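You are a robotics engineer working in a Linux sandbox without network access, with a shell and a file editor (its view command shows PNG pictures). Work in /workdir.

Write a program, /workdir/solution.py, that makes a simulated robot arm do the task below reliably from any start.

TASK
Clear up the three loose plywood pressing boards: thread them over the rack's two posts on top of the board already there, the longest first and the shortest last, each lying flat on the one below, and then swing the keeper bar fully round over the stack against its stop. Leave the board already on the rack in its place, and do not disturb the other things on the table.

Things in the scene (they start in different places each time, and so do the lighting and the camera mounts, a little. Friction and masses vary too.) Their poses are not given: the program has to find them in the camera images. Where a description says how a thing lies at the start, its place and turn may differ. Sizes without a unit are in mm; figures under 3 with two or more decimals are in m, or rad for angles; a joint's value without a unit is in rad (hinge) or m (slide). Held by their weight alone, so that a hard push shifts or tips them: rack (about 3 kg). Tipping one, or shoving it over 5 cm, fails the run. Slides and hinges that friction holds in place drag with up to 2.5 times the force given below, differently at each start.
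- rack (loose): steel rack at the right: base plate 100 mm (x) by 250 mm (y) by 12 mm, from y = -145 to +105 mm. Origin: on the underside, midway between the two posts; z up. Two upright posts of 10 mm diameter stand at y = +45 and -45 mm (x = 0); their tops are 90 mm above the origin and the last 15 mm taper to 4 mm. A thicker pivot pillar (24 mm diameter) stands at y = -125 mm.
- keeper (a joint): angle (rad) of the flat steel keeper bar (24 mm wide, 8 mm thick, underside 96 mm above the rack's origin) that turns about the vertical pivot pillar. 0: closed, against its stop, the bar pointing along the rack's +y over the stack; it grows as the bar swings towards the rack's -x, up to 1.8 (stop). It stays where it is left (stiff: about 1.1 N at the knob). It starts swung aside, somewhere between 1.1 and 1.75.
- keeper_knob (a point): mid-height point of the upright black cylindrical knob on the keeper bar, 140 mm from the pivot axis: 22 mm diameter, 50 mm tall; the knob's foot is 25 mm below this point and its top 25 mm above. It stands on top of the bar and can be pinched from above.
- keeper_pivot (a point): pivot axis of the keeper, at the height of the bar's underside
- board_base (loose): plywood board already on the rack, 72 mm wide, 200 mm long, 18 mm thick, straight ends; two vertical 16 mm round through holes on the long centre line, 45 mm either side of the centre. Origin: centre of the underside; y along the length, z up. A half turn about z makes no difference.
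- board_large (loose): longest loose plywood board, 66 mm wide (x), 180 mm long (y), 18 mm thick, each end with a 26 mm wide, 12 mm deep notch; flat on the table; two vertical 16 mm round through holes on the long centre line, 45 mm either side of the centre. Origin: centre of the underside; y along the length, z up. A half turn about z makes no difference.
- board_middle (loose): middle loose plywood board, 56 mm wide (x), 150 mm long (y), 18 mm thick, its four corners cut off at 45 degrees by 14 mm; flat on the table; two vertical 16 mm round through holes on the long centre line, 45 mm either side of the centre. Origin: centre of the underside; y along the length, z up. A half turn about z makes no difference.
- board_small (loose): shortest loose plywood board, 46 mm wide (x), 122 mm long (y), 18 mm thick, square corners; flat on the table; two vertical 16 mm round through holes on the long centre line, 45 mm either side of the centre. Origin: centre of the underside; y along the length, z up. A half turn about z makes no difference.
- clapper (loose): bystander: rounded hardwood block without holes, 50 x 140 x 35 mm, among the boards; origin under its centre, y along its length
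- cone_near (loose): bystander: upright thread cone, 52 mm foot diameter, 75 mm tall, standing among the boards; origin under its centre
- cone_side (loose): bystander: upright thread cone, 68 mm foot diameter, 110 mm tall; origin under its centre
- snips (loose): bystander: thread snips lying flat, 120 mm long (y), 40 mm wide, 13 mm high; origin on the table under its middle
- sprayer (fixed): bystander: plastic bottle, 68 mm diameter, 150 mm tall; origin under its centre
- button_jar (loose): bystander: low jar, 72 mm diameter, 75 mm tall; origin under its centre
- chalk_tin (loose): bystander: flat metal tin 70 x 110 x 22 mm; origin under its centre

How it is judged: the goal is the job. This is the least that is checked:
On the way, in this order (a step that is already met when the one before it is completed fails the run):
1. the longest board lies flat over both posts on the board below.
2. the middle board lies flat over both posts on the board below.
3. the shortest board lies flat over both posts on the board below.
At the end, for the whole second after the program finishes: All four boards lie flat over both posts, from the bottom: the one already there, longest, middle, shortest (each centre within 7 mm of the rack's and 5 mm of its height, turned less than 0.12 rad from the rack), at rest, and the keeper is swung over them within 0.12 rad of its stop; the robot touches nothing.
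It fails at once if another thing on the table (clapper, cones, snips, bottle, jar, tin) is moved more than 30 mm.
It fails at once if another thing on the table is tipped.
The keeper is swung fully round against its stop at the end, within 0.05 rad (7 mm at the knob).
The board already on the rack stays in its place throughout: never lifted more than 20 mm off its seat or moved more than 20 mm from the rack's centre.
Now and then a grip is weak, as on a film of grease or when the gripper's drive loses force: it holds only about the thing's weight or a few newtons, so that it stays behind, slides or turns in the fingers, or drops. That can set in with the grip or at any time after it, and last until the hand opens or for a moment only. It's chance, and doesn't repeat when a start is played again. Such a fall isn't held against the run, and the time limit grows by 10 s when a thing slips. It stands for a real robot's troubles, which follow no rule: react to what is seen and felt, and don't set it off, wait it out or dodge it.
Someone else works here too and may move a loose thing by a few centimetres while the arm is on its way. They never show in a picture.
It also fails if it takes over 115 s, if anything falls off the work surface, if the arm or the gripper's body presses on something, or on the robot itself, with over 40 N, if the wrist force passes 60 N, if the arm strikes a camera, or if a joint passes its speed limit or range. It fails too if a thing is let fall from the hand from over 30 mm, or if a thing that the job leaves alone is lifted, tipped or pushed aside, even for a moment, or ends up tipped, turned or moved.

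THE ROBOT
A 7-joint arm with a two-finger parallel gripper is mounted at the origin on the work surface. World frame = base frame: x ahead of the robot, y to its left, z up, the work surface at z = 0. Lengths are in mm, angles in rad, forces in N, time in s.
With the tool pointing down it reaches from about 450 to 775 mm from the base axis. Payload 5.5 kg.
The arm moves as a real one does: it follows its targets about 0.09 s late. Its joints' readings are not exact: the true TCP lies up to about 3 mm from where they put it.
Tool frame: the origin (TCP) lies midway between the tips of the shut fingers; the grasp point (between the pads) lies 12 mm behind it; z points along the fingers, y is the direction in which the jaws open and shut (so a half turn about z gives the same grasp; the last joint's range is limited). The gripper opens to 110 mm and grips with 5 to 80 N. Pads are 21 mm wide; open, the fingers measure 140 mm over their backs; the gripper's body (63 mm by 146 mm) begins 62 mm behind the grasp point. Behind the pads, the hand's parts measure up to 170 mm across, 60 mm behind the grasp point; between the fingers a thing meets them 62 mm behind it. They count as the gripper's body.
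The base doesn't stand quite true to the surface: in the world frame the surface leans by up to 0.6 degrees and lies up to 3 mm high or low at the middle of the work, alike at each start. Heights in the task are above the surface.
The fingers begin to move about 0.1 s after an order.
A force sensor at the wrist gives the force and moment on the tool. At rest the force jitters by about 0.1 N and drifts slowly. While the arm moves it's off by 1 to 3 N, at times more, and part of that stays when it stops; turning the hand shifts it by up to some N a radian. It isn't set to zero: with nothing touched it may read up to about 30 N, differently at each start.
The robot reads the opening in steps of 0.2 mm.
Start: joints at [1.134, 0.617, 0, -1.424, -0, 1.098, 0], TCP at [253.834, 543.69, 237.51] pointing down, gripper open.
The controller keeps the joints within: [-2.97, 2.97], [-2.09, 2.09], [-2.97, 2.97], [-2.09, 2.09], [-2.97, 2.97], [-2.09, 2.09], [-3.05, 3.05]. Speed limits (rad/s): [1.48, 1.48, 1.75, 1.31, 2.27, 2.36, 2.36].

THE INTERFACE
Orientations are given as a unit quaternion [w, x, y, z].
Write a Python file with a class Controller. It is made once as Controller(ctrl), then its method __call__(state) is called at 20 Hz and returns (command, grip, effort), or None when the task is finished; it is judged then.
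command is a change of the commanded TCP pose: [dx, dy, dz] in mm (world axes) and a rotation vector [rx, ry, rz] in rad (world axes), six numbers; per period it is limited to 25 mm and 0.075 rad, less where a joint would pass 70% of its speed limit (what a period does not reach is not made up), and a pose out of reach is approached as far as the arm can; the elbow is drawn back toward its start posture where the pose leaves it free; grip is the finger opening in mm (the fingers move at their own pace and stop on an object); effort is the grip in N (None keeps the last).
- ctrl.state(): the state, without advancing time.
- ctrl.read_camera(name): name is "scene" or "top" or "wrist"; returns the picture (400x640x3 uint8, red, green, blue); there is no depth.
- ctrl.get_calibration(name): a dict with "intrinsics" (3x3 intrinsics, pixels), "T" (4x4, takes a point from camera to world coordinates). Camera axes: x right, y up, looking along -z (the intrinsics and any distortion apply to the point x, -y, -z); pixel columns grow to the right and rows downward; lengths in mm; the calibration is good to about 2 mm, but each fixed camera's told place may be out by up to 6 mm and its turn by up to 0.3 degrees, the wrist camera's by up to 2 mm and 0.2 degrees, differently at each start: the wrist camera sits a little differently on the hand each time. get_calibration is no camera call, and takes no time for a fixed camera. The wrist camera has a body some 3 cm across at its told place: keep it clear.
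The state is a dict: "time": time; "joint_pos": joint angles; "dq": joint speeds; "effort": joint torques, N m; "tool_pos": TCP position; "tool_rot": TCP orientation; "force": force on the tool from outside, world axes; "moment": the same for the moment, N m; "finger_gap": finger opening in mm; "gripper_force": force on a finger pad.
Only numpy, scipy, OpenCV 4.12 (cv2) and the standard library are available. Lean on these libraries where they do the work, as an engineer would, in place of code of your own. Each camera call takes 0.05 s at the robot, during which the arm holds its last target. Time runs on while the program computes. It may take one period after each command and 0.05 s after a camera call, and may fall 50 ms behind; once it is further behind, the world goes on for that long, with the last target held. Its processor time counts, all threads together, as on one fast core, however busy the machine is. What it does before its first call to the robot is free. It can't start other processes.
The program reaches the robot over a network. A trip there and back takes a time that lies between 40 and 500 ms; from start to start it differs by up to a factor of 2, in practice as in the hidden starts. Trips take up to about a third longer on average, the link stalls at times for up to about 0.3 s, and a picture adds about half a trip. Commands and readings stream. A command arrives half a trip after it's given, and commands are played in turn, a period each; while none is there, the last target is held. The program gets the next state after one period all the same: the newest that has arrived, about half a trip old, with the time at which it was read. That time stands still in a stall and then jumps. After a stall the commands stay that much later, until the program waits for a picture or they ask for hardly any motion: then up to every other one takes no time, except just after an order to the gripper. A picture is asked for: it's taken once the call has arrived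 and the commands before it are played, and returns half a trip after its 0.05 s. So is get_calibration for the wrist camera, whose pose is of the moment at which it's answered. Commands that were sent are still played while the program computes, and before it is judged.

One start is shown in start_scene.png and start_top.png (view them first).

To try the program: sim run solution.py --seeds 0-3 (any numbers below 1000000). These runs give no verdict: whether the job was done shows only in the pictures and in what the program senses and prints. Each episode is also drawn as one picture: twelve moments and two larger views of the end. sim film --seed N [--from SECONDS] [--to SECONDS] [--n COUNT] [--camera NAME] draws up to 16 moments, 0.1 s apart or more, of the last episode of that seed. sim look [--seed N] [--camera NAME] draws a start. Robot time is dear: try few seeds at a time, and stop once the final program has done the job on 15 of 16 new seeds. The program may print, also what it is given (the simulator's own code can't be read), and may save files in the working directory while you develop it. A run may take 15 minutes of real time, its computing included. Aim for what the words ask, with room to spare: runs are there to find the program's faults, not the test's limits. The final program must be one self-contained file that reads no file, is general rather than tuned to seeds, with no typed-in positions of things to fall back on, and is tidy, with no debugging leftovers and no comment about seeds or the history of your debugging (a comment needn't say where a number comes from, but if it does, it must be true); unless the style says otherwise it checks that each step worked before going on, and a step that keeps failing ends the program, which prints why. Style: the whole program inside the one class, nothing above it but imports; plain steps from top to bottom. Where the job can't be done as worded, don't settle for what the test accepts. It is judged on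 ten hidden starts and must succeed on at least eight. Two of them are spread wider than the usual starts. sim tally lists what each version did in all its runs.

View /workdir/start_scene.png

View /workdir/start_top.png

```bash
cd /workdir; ls -la; sim --help; sim run --help; sim look --help; sim film --help; nproc; python3 -V
```

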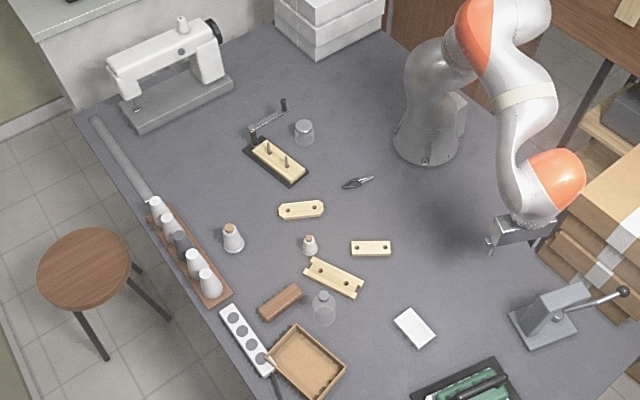

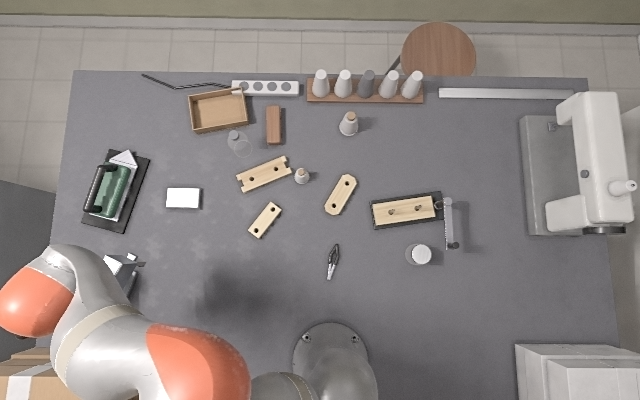

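```text
total 704
drwxr-xr-x  3 agent agent   4096 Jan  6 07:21 .
drwxr-xr-x 23 root  root    4096 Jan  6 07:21 ..
drwxr-xr-x  2 agent agent   4096 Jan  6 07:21 pics
-rw-r--r--  1 agent agent 393034 Jan  1  1970 start_scene.png
-rw-r--r--  1 agent agent 311755 Jan  1  1970 start_top.png
usage: sim [-h] {run,look,film,tally} ...

positional arguments:
  {run,look,film,tally}

options:
  -h, --help            show this help message and exit
usage: sim run [-h] [--seeds SEEDS] [--film] program

positional arguments:
  program

options:
  -h, --help     show this help message and exit
  --seeds SEEDS
  --film
usage: sim look [-h] [--seed SEED] [--camera CAMERA]

options:
  -h, --help       show this help message and exit
  --seed SEED
  --camera CAMERA
usage: sim film [-h] [--seed SEED] [--from START] [--to STOP] [--n N]
                [--camera CAMERA]

options:
  -h, --help       show this help message and exit
  --seed SEED
  --from START
  --to STOP
  --n N
  --camera CAMERA
4
Python 3.13.15
```

```bash
cd /workdir; for s in 0 1 2 3 4 5 6 7; do sim look --seed $s --camera top; done; sim look --seed 0 --camera wrist; ls pics; python3 -c "import numpy,scipy,cv2;print(numpy.__version__,scipy.__version__,cv2.__version__)"; pip list 2>/dev/null
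```

```text
picture: /workdir/pics/look_1.png
picture: /workdir/pics/look_2.png
picture: /workdir/pics/look_3.png
picture: /workdir/pics/look_4.png
picture: /workdir/pics/look_5.png
picture: /workdir/pics/look_6.png
picture: /workdir/pics/look_7.png
picture: /workdir/pics/look_8.png
picture: /workdir/pics/look_9.png
look_1.png
look_2.png
look_3.png
look_4.png
look_5.png
look_6.png
look_7.png
look_8.png
look_9.png
2.3.5 1.16.1 4.12.0
```

```bash
cd /workdir; python3 -c "
import cv2,numpy as np
im=[cv2.imread(f'pics/look_{i}.png') for i in range(1,9)]
print(im[0].shape)
im=[cv2.resize(i[60:330,150:510],None,fx=1.4,fy=1.4,interpolation=cv2.INTER_CUBIC) for i in im]
im.append(im[0]*0)
cv2.imwrite('m.png',np.vstack([np.hstack(im[i:i+3]) for i in (0,3,6)]))"
```

View /workdir/m.png

View /workdir/pics/look_9.png

```text
(400, 640, 3)
```

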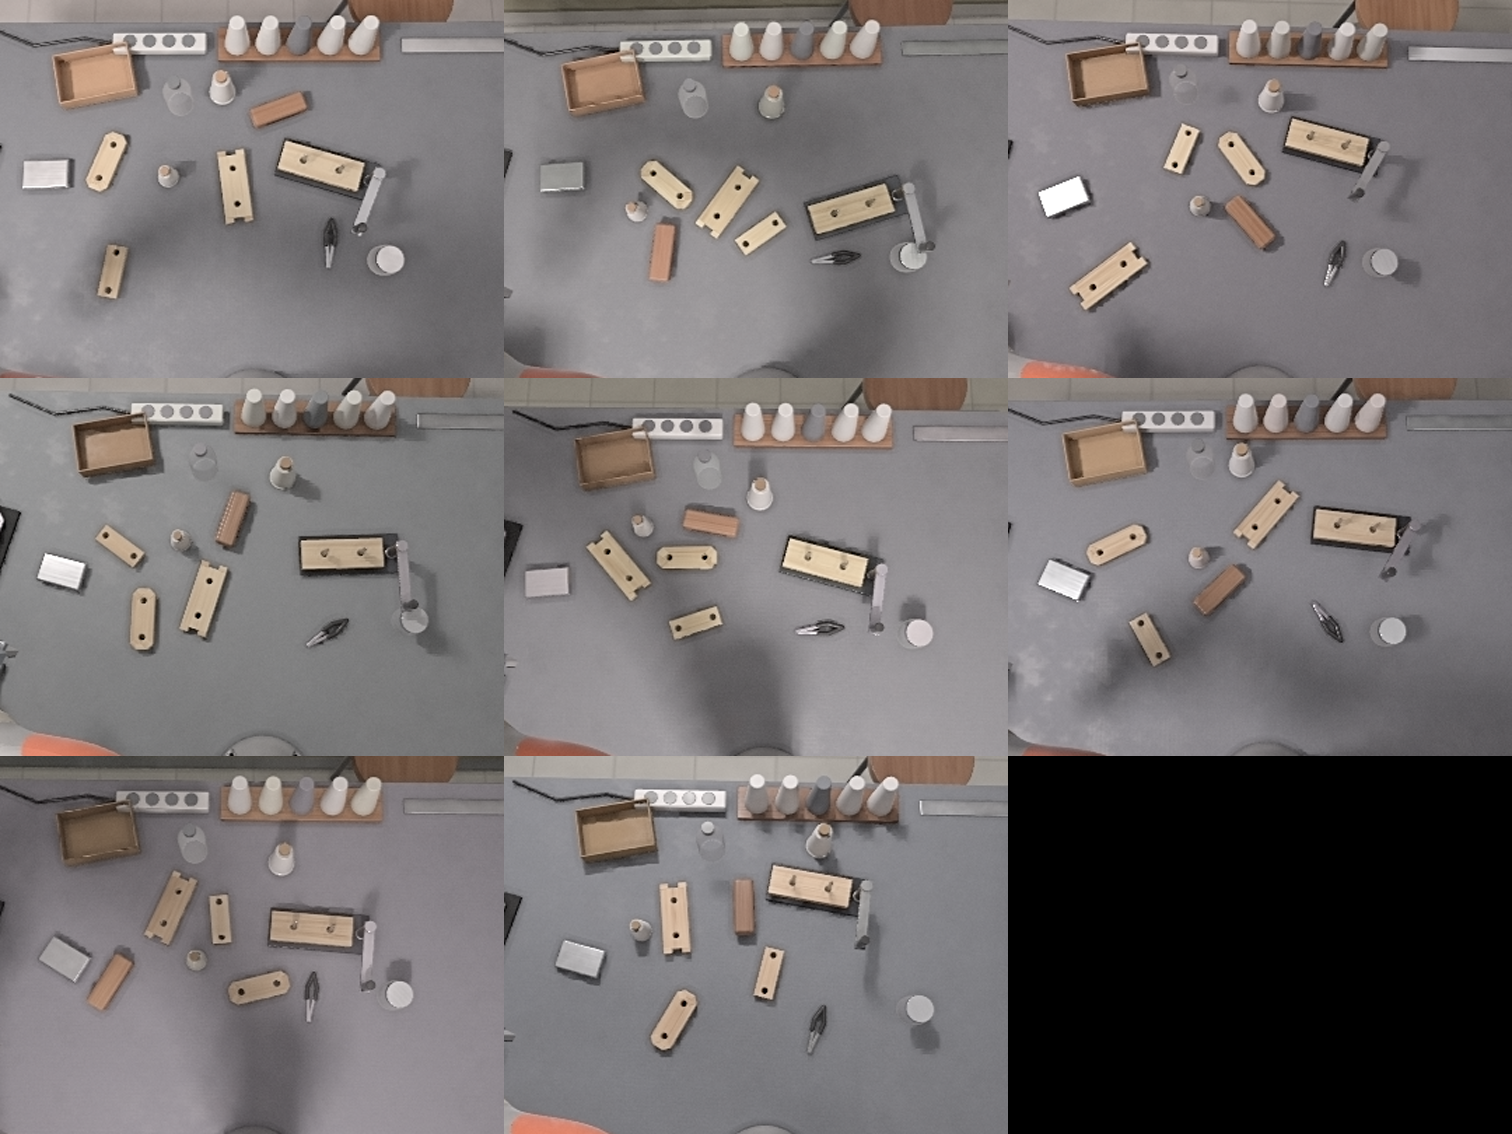

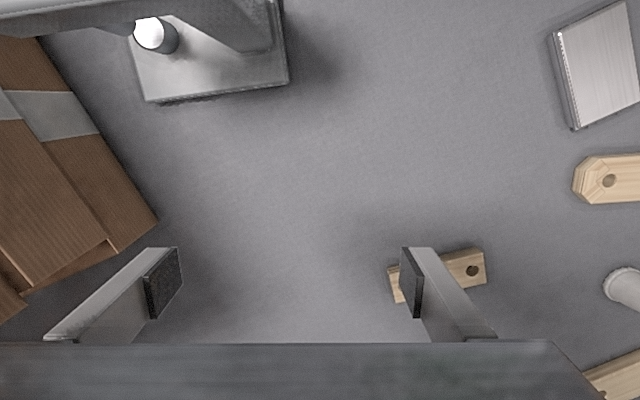

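```bash
cd /workdir; mkdir -p d; cat > probe.py <<'E'
import numpy as np, cv2, pickle, time
from scipy.spatial.transform import Rotation as R
class Controller:
    def __init__(s, ctrl):
        s.c=ctrl; s.g=s.run(); s.st=ctrl.state(); s.log=[]; s.shots=[]
        st=s.st; print(st)
        s.p=np.array(st['tool_pos']); s.R=R.from_quat(st['tool_rot'],scalar_first=True); s.grip=110
    def __call__(s,st):
        s.st=st; s.log.append((st,s.p.copy()))
        return next(s.g,None)
    def shot(s,n):
        t=s.c.state()['time']
        im=s.c.read_camera(n); t1=s.c.state()['time']; cal=s.c.get_calibration(n); st=s.c.state()
        print(n,t,t1,st['time'],st['tool_pos'],s.p)
        s.shots.append((n,im,cal,st))
    def move(s,p,Rt,T):
        n=int(T*20); p0=s.p.copy(); d=np.array(p)-p0; w=(Rt*s.R.inv()).as_rotvec(); u0=0
        for i in range(1,n+1):
            x=i/n; u=x*x*(3-2*x)
            s.p=p0+d*u
            yield np.r_[d*(u-u0),w*(u-u0)],s.grip,20
            u0=u
        s.R=Rt
        for i in range(12): yield np.zeros(6),s.grip,20
    def run(s):
        for n in ('top','scene','wrist'):
            s.shot(n); print(s.shots[-1][2])
        R0=s.R
        Rz=lambda a:R.from_rotvec([0,0,a])*R0
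        yield from s.move([550,150,260],Rz(-0.9),2.0); s.shot('wrist'); s.shot('top')
        yield from s.move([560,-150,260],Rz(-1.134),1.5); s.shot('wrist')
        yield from s.move([560,-150,180],Rz(-1.134),1); s.shot('wrist')
        yield from s.move([600,-150,180],Rz(-1.134+1.57),2); s.shot('wrist'); s.shot('top'); s.shot('scene')
        s.grip=56
        yield from s.move([600,-150,180],Rz(-1.134-1.57+0.1),4); s.shot('wrist')
        pickle.dump((s.shots,s.log),open('d/probe.pk','wb'))
E
sim run probe.py --seeds 0
```

```text
seed 0: ran (20.22 s)
  peaks (forces smoothed over 0.04 s; joint_speed as a share of its limit): {'wrist_N': 1.68, 'joint_speed': 0.44}
  printed:
    {'time': 0.0, 'joint_pos': array([ 1.13397033e+00,  6.17283569e-01,  5.69925547e-05, -1.42438820e+00,
           -2.73810366e-08,  1.09822100e+00,  5.60714752e-05]), 'dq': array([-0.00304585, -0.00132222, -0.00262135, -0.00051441,  0.00140578,
            0.00387839,  0.0004407 ]), 'effort': array([ 1.89422524e-02, -6.02535625e+01, -5.17452904e-01,  2.46911557e+01,
           -6.36761598e-01,  1.18587099e-03,  1.12823995e-02]), 'tool_pos': array([253.83407503, 543.72350556, 237.52435401]), 'tool_rot': array([ 7.08072172e-04, -5.37087160e-01,  8.43526324e-01,  4.70437253e-04]), 'force': array([  7.70874301,  14.78378605, -24.76077285]), 'moment': array([ 0.6553373 , -0.08161429,  0.15350579]), 'gripper_force': 0.0, 'finger_gap': 110.448}
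    top 0.0 0.275 0.275 [253.817546   543.68713576 237.5194289 ] [253.83407503 543.72350556 237.52435401]
    {'intrinsics': array([[361.03892697,   0.        , 321.67855081],
           [  0.        , 361.03892697, 196.50514896],
           [  0.        ,   0.        ,   1.        ]]), 'T': array([[-7.30279010e-03,  9.84598974e-01, -1.74675497e-01,
             3.27749790e+02],
           [-9.99970765e-01, -7.58650205e-03, -9.56548231e-04,
             3.21599392e+01],
           [-2.26699242e-03,  1.74663405e-01,  9.84625592e-01,
             1.24177287e+03],
           [ 0.00000000e+00,  0.00000000e+00,  0.00000000e+00,
             1.00000000e+00]])}
    scene 0.275 0.6333 0.6333 [253.82032432 543.68106027 237.48427237] [253.83407503 543.72350556 237.52435401]
    {'intrinsics': array([[516.12288793,   0.        , 321.69492648],
           [  0.        , 516.12288793, 202.64799192],
           [  0.        ,   0.        ,   1.        ]]), 'T': array([[-8.14100909e-01, -4.86276658e-01,  3.17450344e-01,
             1.03567333e+03],
           [ 5.80670511e-01, -6.89016364e-01,  4.33679844e-01,
             7.68238650e+02],
           [ 7.84009641e-03,  5.37393209e-01,  8.43295364e-01,
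             1.48673137e+03],
           [ 0.00000000e+00,  0.00000000e+00,  0.00000000e+00,
             1.00000000e+00]])}
    wrist 0.6333 1.0 1.2167 [253.83535697 543.71937443 237.54349769] [253.83407503 543.72350556 237.52435401]
    {'intrinsics': array([[308.47482496,   0.        , 320.94799951],
           [  0.        , 308.47482496, 197.08991175],
           [  0.        ,   0.        ,   1.        ]]), 'T': array([[ 9.05849692e-01,  4.03588434e-01,  1.28657338e-01,
             3.01857325e+02],
           [-4.23598602e-01,  8.62519775e-01,  2.76810157e-01,
             6.07759949e+02],
           [ 7.47879234e-04, -3.05247464e-01,  9.52272769e-01,
             3.74276139e+02],
           [ 0.00000000e+00,  0.00000000e+00,  0.00000000e+00,
             1.00000000e+00]])}
    wrist 3.8083 4.1917 4.4 [549.99327041 149.98819566 259.996999  ] [550. 150. 260.]
    top 4.4 4.7583 4.7583 [549.99727542 149.98400492 259.97088672] [550. 150. 260.]
    wrist 6.8667 7.25 7.4667 [ 560.02013914 -150.02334302  259.97537088] [ 560. -150.  260.]
    wrist 9.0583 9.4417 9.65 [ 559.99243202 -149.99794373  179.96694059] [ 560. -150.  180.]
    wrist 12.25 12.625 12.85 [ 599.98558829 -150.02644582  179.96601362] [ 600. -150.  180.]
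    top 12.85 13.2167 13.2167 [ 600.00324326 -150.01156048  179.97073564] [ 600. -150.  180.]
    scene 13.2167 13.5667 13.5667 [ 600.01115946 -150.04184702  179.99621931] [ 600. -150.  180.]
    wrist 18.1667 18.6 18.8167 [ 599.97430833 -150.03622575  179.97696884] [ 600. -150.  180.]
seed 0 drawn, picture: /workdir/pics/film_1_0.png
1 run
```

```bash
cd /workdir; cat > v.py <<'E'
import pickle,cv2,numpy as np
from scipy.spatial.transform import Rotation as R
np.set_printoptions(precision=4,suppress=True,linewidth=150)
shots,log=pickle.load(open('d/probe.pk','rb'))
W=[]
for n,im,cal,st in shots:
    if n=='wrist':
        H=np.eye(4);H[:3,:3]=R.from_quat(st['tool_rot'],scalar_first=True).as_matrix();H[:3,3]=st['tool_pos']
        print((np.linalg.inv(H)@cal['T'])[:3], st['joint_pos'],st['force'],st['moment'])
        W.append(im[...,::-1])
cv2.imwrite('m.png',np.vstack([np.hstack(W[i:i+2]) for i in (0,2,4)]))
for st,p in log[:70:2]: print(st['time'],st['tool_pos'],p,st['force'])
E
python3 v.py
```

View /workdir/m.png

View /workdir/pics/film_1_0.png

```text
[[   0.0006   -0.9518   -0.3069  -78.5759]
 [  -1.       -0.0008    0.0005  -16.418 ]
 [  -0.0008    0.3069   -0.9518 -136.5994]] [ 1.134   0.6173  0.     -1.4244  0.      1.0983  0.    ] [  7.6958  14.7857 -24.7916] [ 0.6567 -0.0776  0.155 ]
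[[   0.0006   -0.9518   -0.3068  -78.5917]
 [  -1.       -0.0008    0.0006  -16.4242]
 [  -0.0008    0.3068   -0.9518 -136.6279]] [ 0.394   0.5349 -0.1829 -1.5061  0.1038  1.1085 -0.044 ] [ 12.1328  11.6521 -24.941 ] [ 0.6403 -0.4155  0.1216]
[[   0.0007   -0.9518   -0.3068  -78.5664]
 [  -1.       -0.0009    0.0005  -16.429 ]
 [  -0.0007    0.3068   -0.9518 -136.6488]] [-0.1514  0.5545 -0.1612 -1.4728  0.0945  1.1204 -0.33  ] [ 12.9628   9.7657 -24.9494] [ 0.5848 -0.5019  0.1024]
[[   0.0006   -0.9518   -0.3067  -78.5903]
 [  -1.       -0.0008    0.0006  -16.442 ]
 [  -0.0008    0.3067   -0.9518 -136.6609]] [-0.2046  0.6485 -0.0831 -1.5413  0.0621  0.9528 -0.3069] [ 13.1614   9.5959 -24.7825] [ 0.5705 -0.5044  0.1025]
[[   0.0006   -0.9518   -0.3068  -78.5808]
 [  -1.       -0.0008    0.0006  -16.4103]
 [  -0.0008    0.3068   -0.9518 -136.6589]] [-0.3543  0.7316  0.1709 -1.4005 -0.1318  1.0211 -1.7273] [  4.6788  14.8612 -25.0454] [0.5732 0.0724 0.1516]
[[   0.0006   -0.9518   -0.3067  -78.5855]
 [  -1.       -0.0008    0.0005  -16.3937]
 [  -0.0007    0.3067   -0.9518 -136.6494]] [-0.0875  0.7379 -0.2474 -1.4015  0.1922  1.0254  1.0971] [  8.5299   1.7769 -24.9563] [ 0.0356 -0.5236 -0.0446]
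0.0 [253.8341 543.7235 237.5244] [253.8341 543.7235 237.5244] [  7.7087  14.7838 -24.7608]
1.3167 [253.8626 543.6611 237.4768] [255.9813 540.869  237.6873] [  7.7214  14.7137 -24.8847]
1.4167 [253.7713 543.7248 237.4999] [262.1267 532.6992 238.1537] [  7.735   14.8218 -24.7052]
1.5167 [254.1428 543.2341 237.4972] [271.8262 519.8048 238.8897] [  6.8665  16.0666 -24.8548]
1.6167 [256.9811 539.3797 237.7135] [284.6353 502.7763 239.8618] [  6.579   16.4621 -24.675 ]
1.7167 [263.5965 530.6235 238.1992] [300.11   482.2042 241.0362] [  8.2803  16.2802 -25.1293]
1.8167 [273.0134 518.1845 238.944 ] [317.8059 458.6792 242.3791] [  6.9521  16.314  -25.5956]
1.9083 [284.8616 502.5548 239.8344] [337.2788 432.7919 243.8569] [  7.9663  15.3195 -24.962 ]
2.0167 [301.7055 480.2361 241.1308] [358.0845 405.1328 245.4358] [  7.9013  15.3962 -24.7775]
2.1167 [319.5971 456.5772 242.4875] [379.7786 376.2926 247.0821] [  7.602   14.8637 -24.115 ]
2.2083 [337.4804 432.8599 243.8826] [401.917  346.8618 248.7622] [  7.1073  14.7065 -24.8138]
2.3167 [360.0587 402.9012 245.5535] [424.0554 317.4309 250.4422] [  8.8593  15.559  -23.578 ]
2.4083 [379.9942 376.4783 247.0858] [445.7496 288.5907 252.0886] [ 10.5318  14.0366 -25.2235]
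2.5083 [402.0667 347.1413 248.7792] [466.5553 260.9316 253.6675] [  9.435   12.8627 -25.6513]
2.6167 [425.9831 315.3457 250.5811] [486.0282 235.0443 255.1453] [ 10.7483  13.1414 -25.1334]
2.7083 [445.7958 288.9888 252.0941] [503.7241 211.5193 256.4882] [ 11.1538  13.6148 -25.8108]
2.8167 [468.1922 259.1266 253.7479] [519.1987 190.9472 257.6625] [ 12.0354  12.6887 -24.7429]
2.9 [484.3995 237.561  255.0446] [532.0079 173.9187 258.6346] [ 12.5936  11.3891 -24.4565]
3.0167 [504.9498 210.163  256.5654] [541.7074 161.0243 259.3707] [ 11.956    9.6684 -23.8483]
3.1083 [518.9886 191.4086 257.6428] [547.8528 152.8545 259.8371] [ 13.5799  12.1242 -24.996 ]
3.2083 [531.7473 174.3629 258.612 ] [550. 150. 260.] [ 12.6743  10.1792 -24.9384]
3.3167 [542.0356 160.567  259.3976] [550. 150. 260.] [ 13.6746   9.3612 -24.8145]
3.4167 [547.7963 152.8349 259.7937] [550. 150. 260.] [ 12.8859   9.9157 -24.7833]
3.5167 [549.7981 150.1391 259.9565] [550. 150. 260.] [ 12.5406  11.202  -25.0084]
3.6083 [549.9719 149.9627 259.956 ] [550. 150. 260.] [ 12.0291  11.7199 -25.0849]
3.7167 [550.0077 149.9703 259.9895] [550. 150. 260.] [ 12.0952  11.8431 -25.1516]
3.8083 [549.9901 149.9654 259.9841] [550. 150. 260.] [ 11.9977  11.6232 -25.3044]
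4.8667 [550.002  149.9539 260.0121] [550.1274 146.1778 260.    ] [ 12.163   11.5659 -24.9683]
4.975 [550.0063 149.9393 259.9787] [550.4859 135.4222 260.    ] [ 12.2623  11.5381 -25.2621]
5.075 [550.0107 149.4031 259.9794] [551.04 118.8  260.  ] [ 12.3788  12.4345 -25.1792]
5.175 [550.1587 144.3017 259.9423] [551.7541  97.3778 260.    ] [ 11.8736  12.1815 -25.0792]
5.275 [550.6011 132.4776 259.9571] [552.5926  72.2222 260.    ] [ 12.3777  12.1448 -25.1884]
5.3667 [551.1947 116.8463 259.9758] [553.52  44.4  260.  ] [ 12.2604  12.4852 -24.6065]
5.4667 [551.8606  96.4249 259.9813] [554.5007  14.9778 260.    ] [ 11.9247  12.6718 -24.7214]
5.5667 [552.7448  72.0986 259.9865] [555.4993 -14.9778 260.    ] [ 12.1179  10.9164 -24.2668]
```

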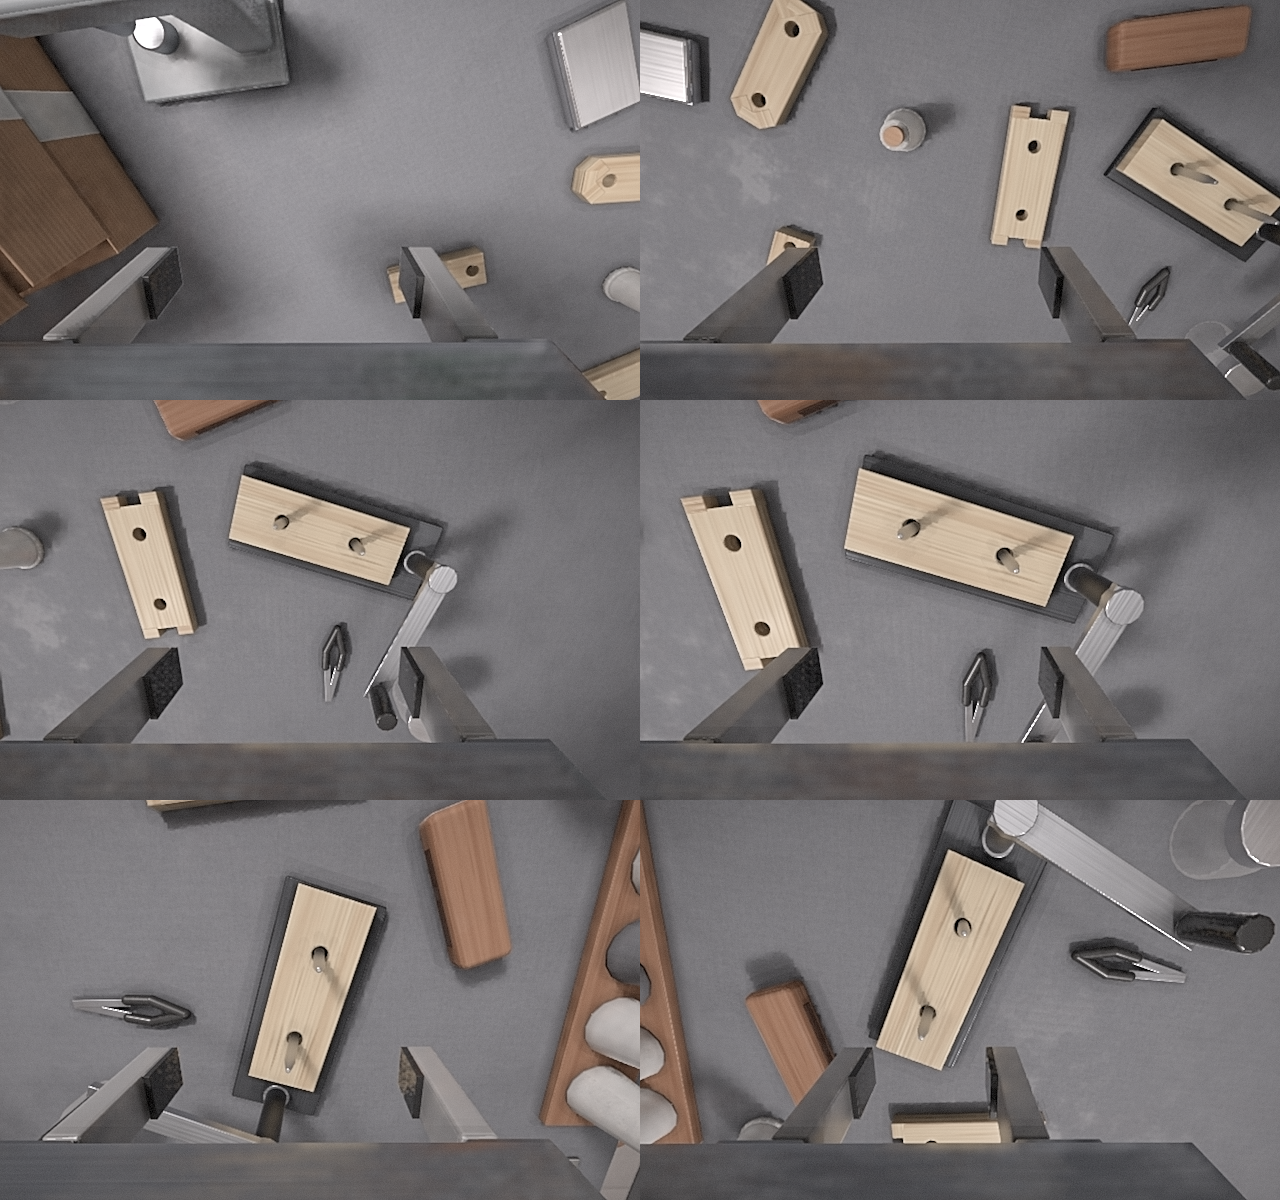

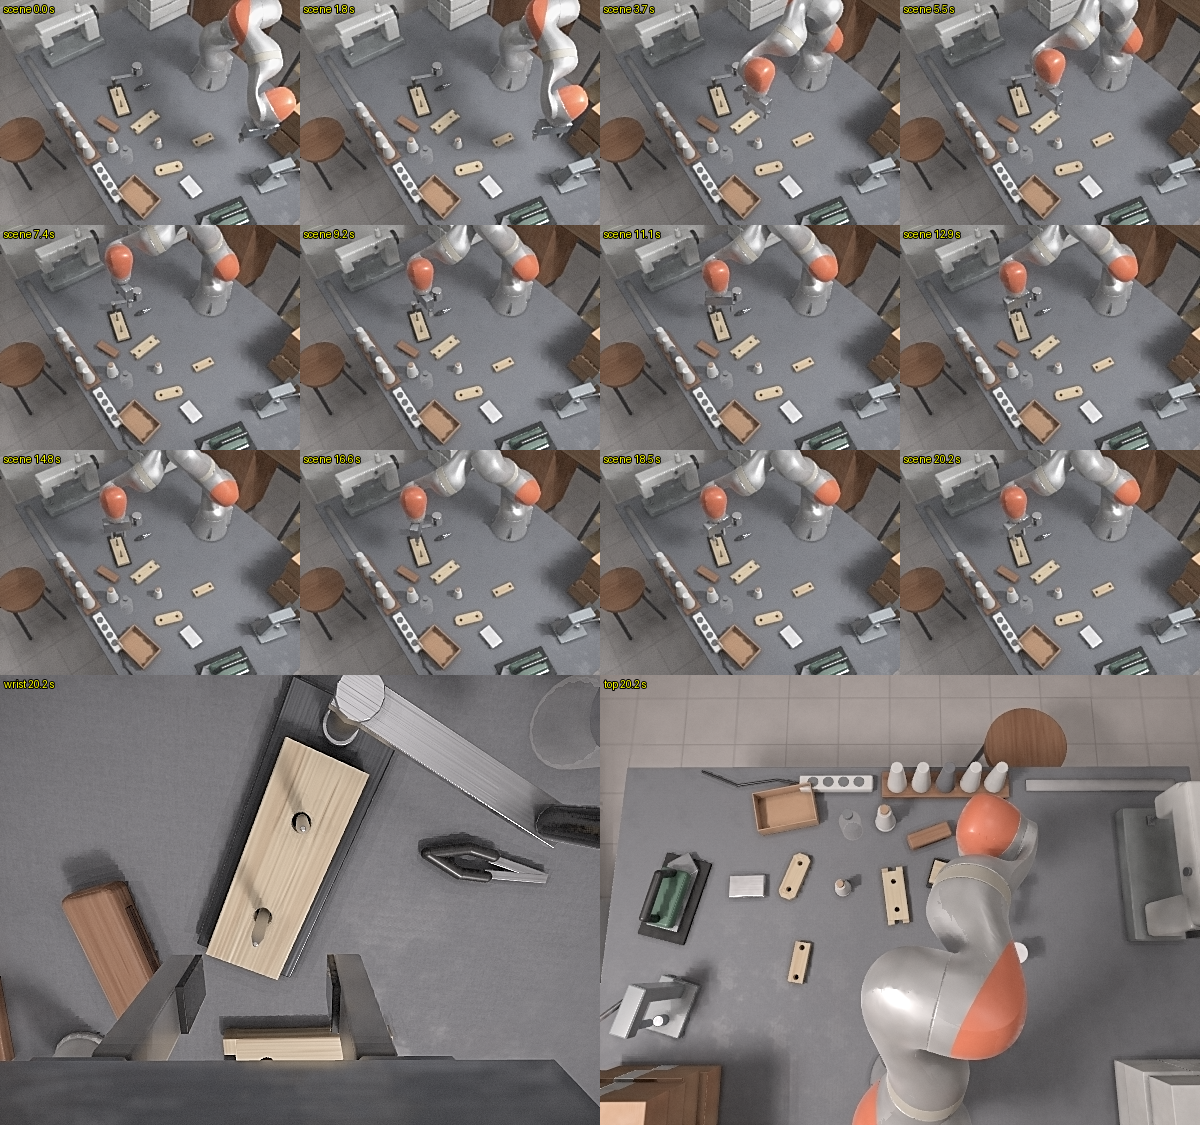

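```bash
cd /workdir; cat > v.py <<'E'
import pickle,cv2,numpy as np
shots,log=pickle.load(open('d/probe.pk','rb'))
W=[s[1][...,::-1] for s in shots if s[0]=='wrist']
a=W[3][40:260,20:520]
f=lambda a:cv2.resize(a,None,fx=3,fy=3,interpolation=cv2.INTER_NEAREST)
b=a.astype(float); c=(b[...,2]-b[...,0])/(b.sum(2)/3+5)
c=cv2.cvtColor(np.clip(c*500+30,0,255).astype(np.uint8),cv2.COLOR_GRAY2BGR)
cv2.imwrite('m.png',np.vstack([f(a),f(c)]))
print(W[3][130,40:70,::-1].T)
E
python3 v.py
```

View /workdir/m.png

```text
[[129 129 132 130 125 131 132 129 120 124 115 102 169 216 220 217 213 202
  200 205 210 211 212 211 215 211 207 211 211 214]
 [127 127 129 128 123 128 129 126 117 120 110  94 159 203 205 200 195 183
  180 186 190 192 193 192 196 192 188 193 193 196]
 [130 129 132 131 125 131 132 128 119 121 109  90 150 189 187 179 173 160
  158 163 167 169 170 169 173 169 165 170 170 173]]
```

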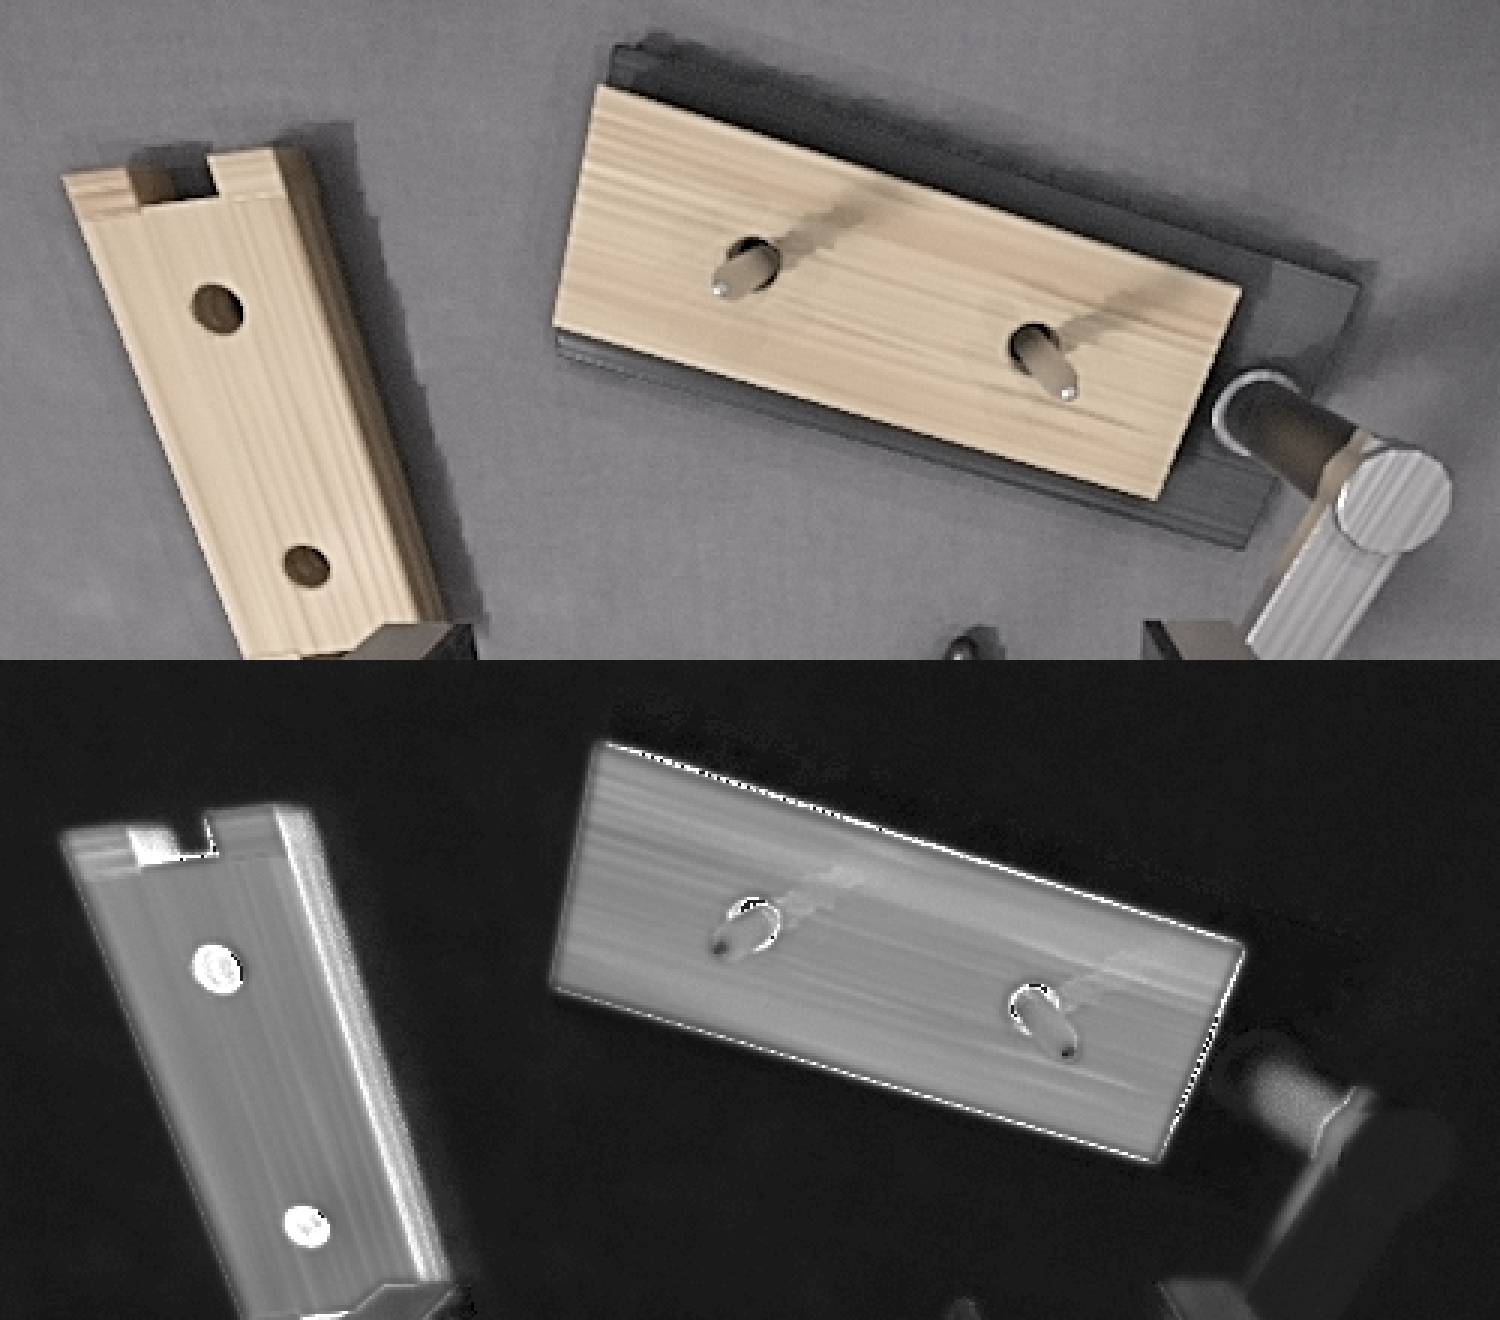

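```bash
cd /workdir; mkdir -p looks; for i in 1 2 3 4 5 6 7 8; do cp pics/look_$i.png looks/top_$((i-1)).png; done; time for s in $(seq 8 31); do f=$(sim look --seed $s --camera top | awk '{print $2}'); cp $f looks/top_$s.png; done; python3 -c "
import cv2,numpy as np
im=[cv2.imread(f'looks/top_{i}.png')[70:320,160:490] for i in range(8,32)]
im=[cv2.resize(i,None,fx=1.15,fy=1.15,interpolation=cv2.INTER_CUBIC) for i in im]
cv2.imwrite('m.png',np.vstack([np.hstack(im[i:i+4]) for i in range(0,24,4)]))"; sim tally
```

View /workdir/m.png

```text
version 1, probe.py: 1 runs, on seeds 0; peak wrist force 2 N, highest fall 0 mm, largest shift of a thing to be left alone 0 mm
The program as it stands hasn't run.

real	1m4.623s
user	0m1.082s
sys	0m0.319s
```

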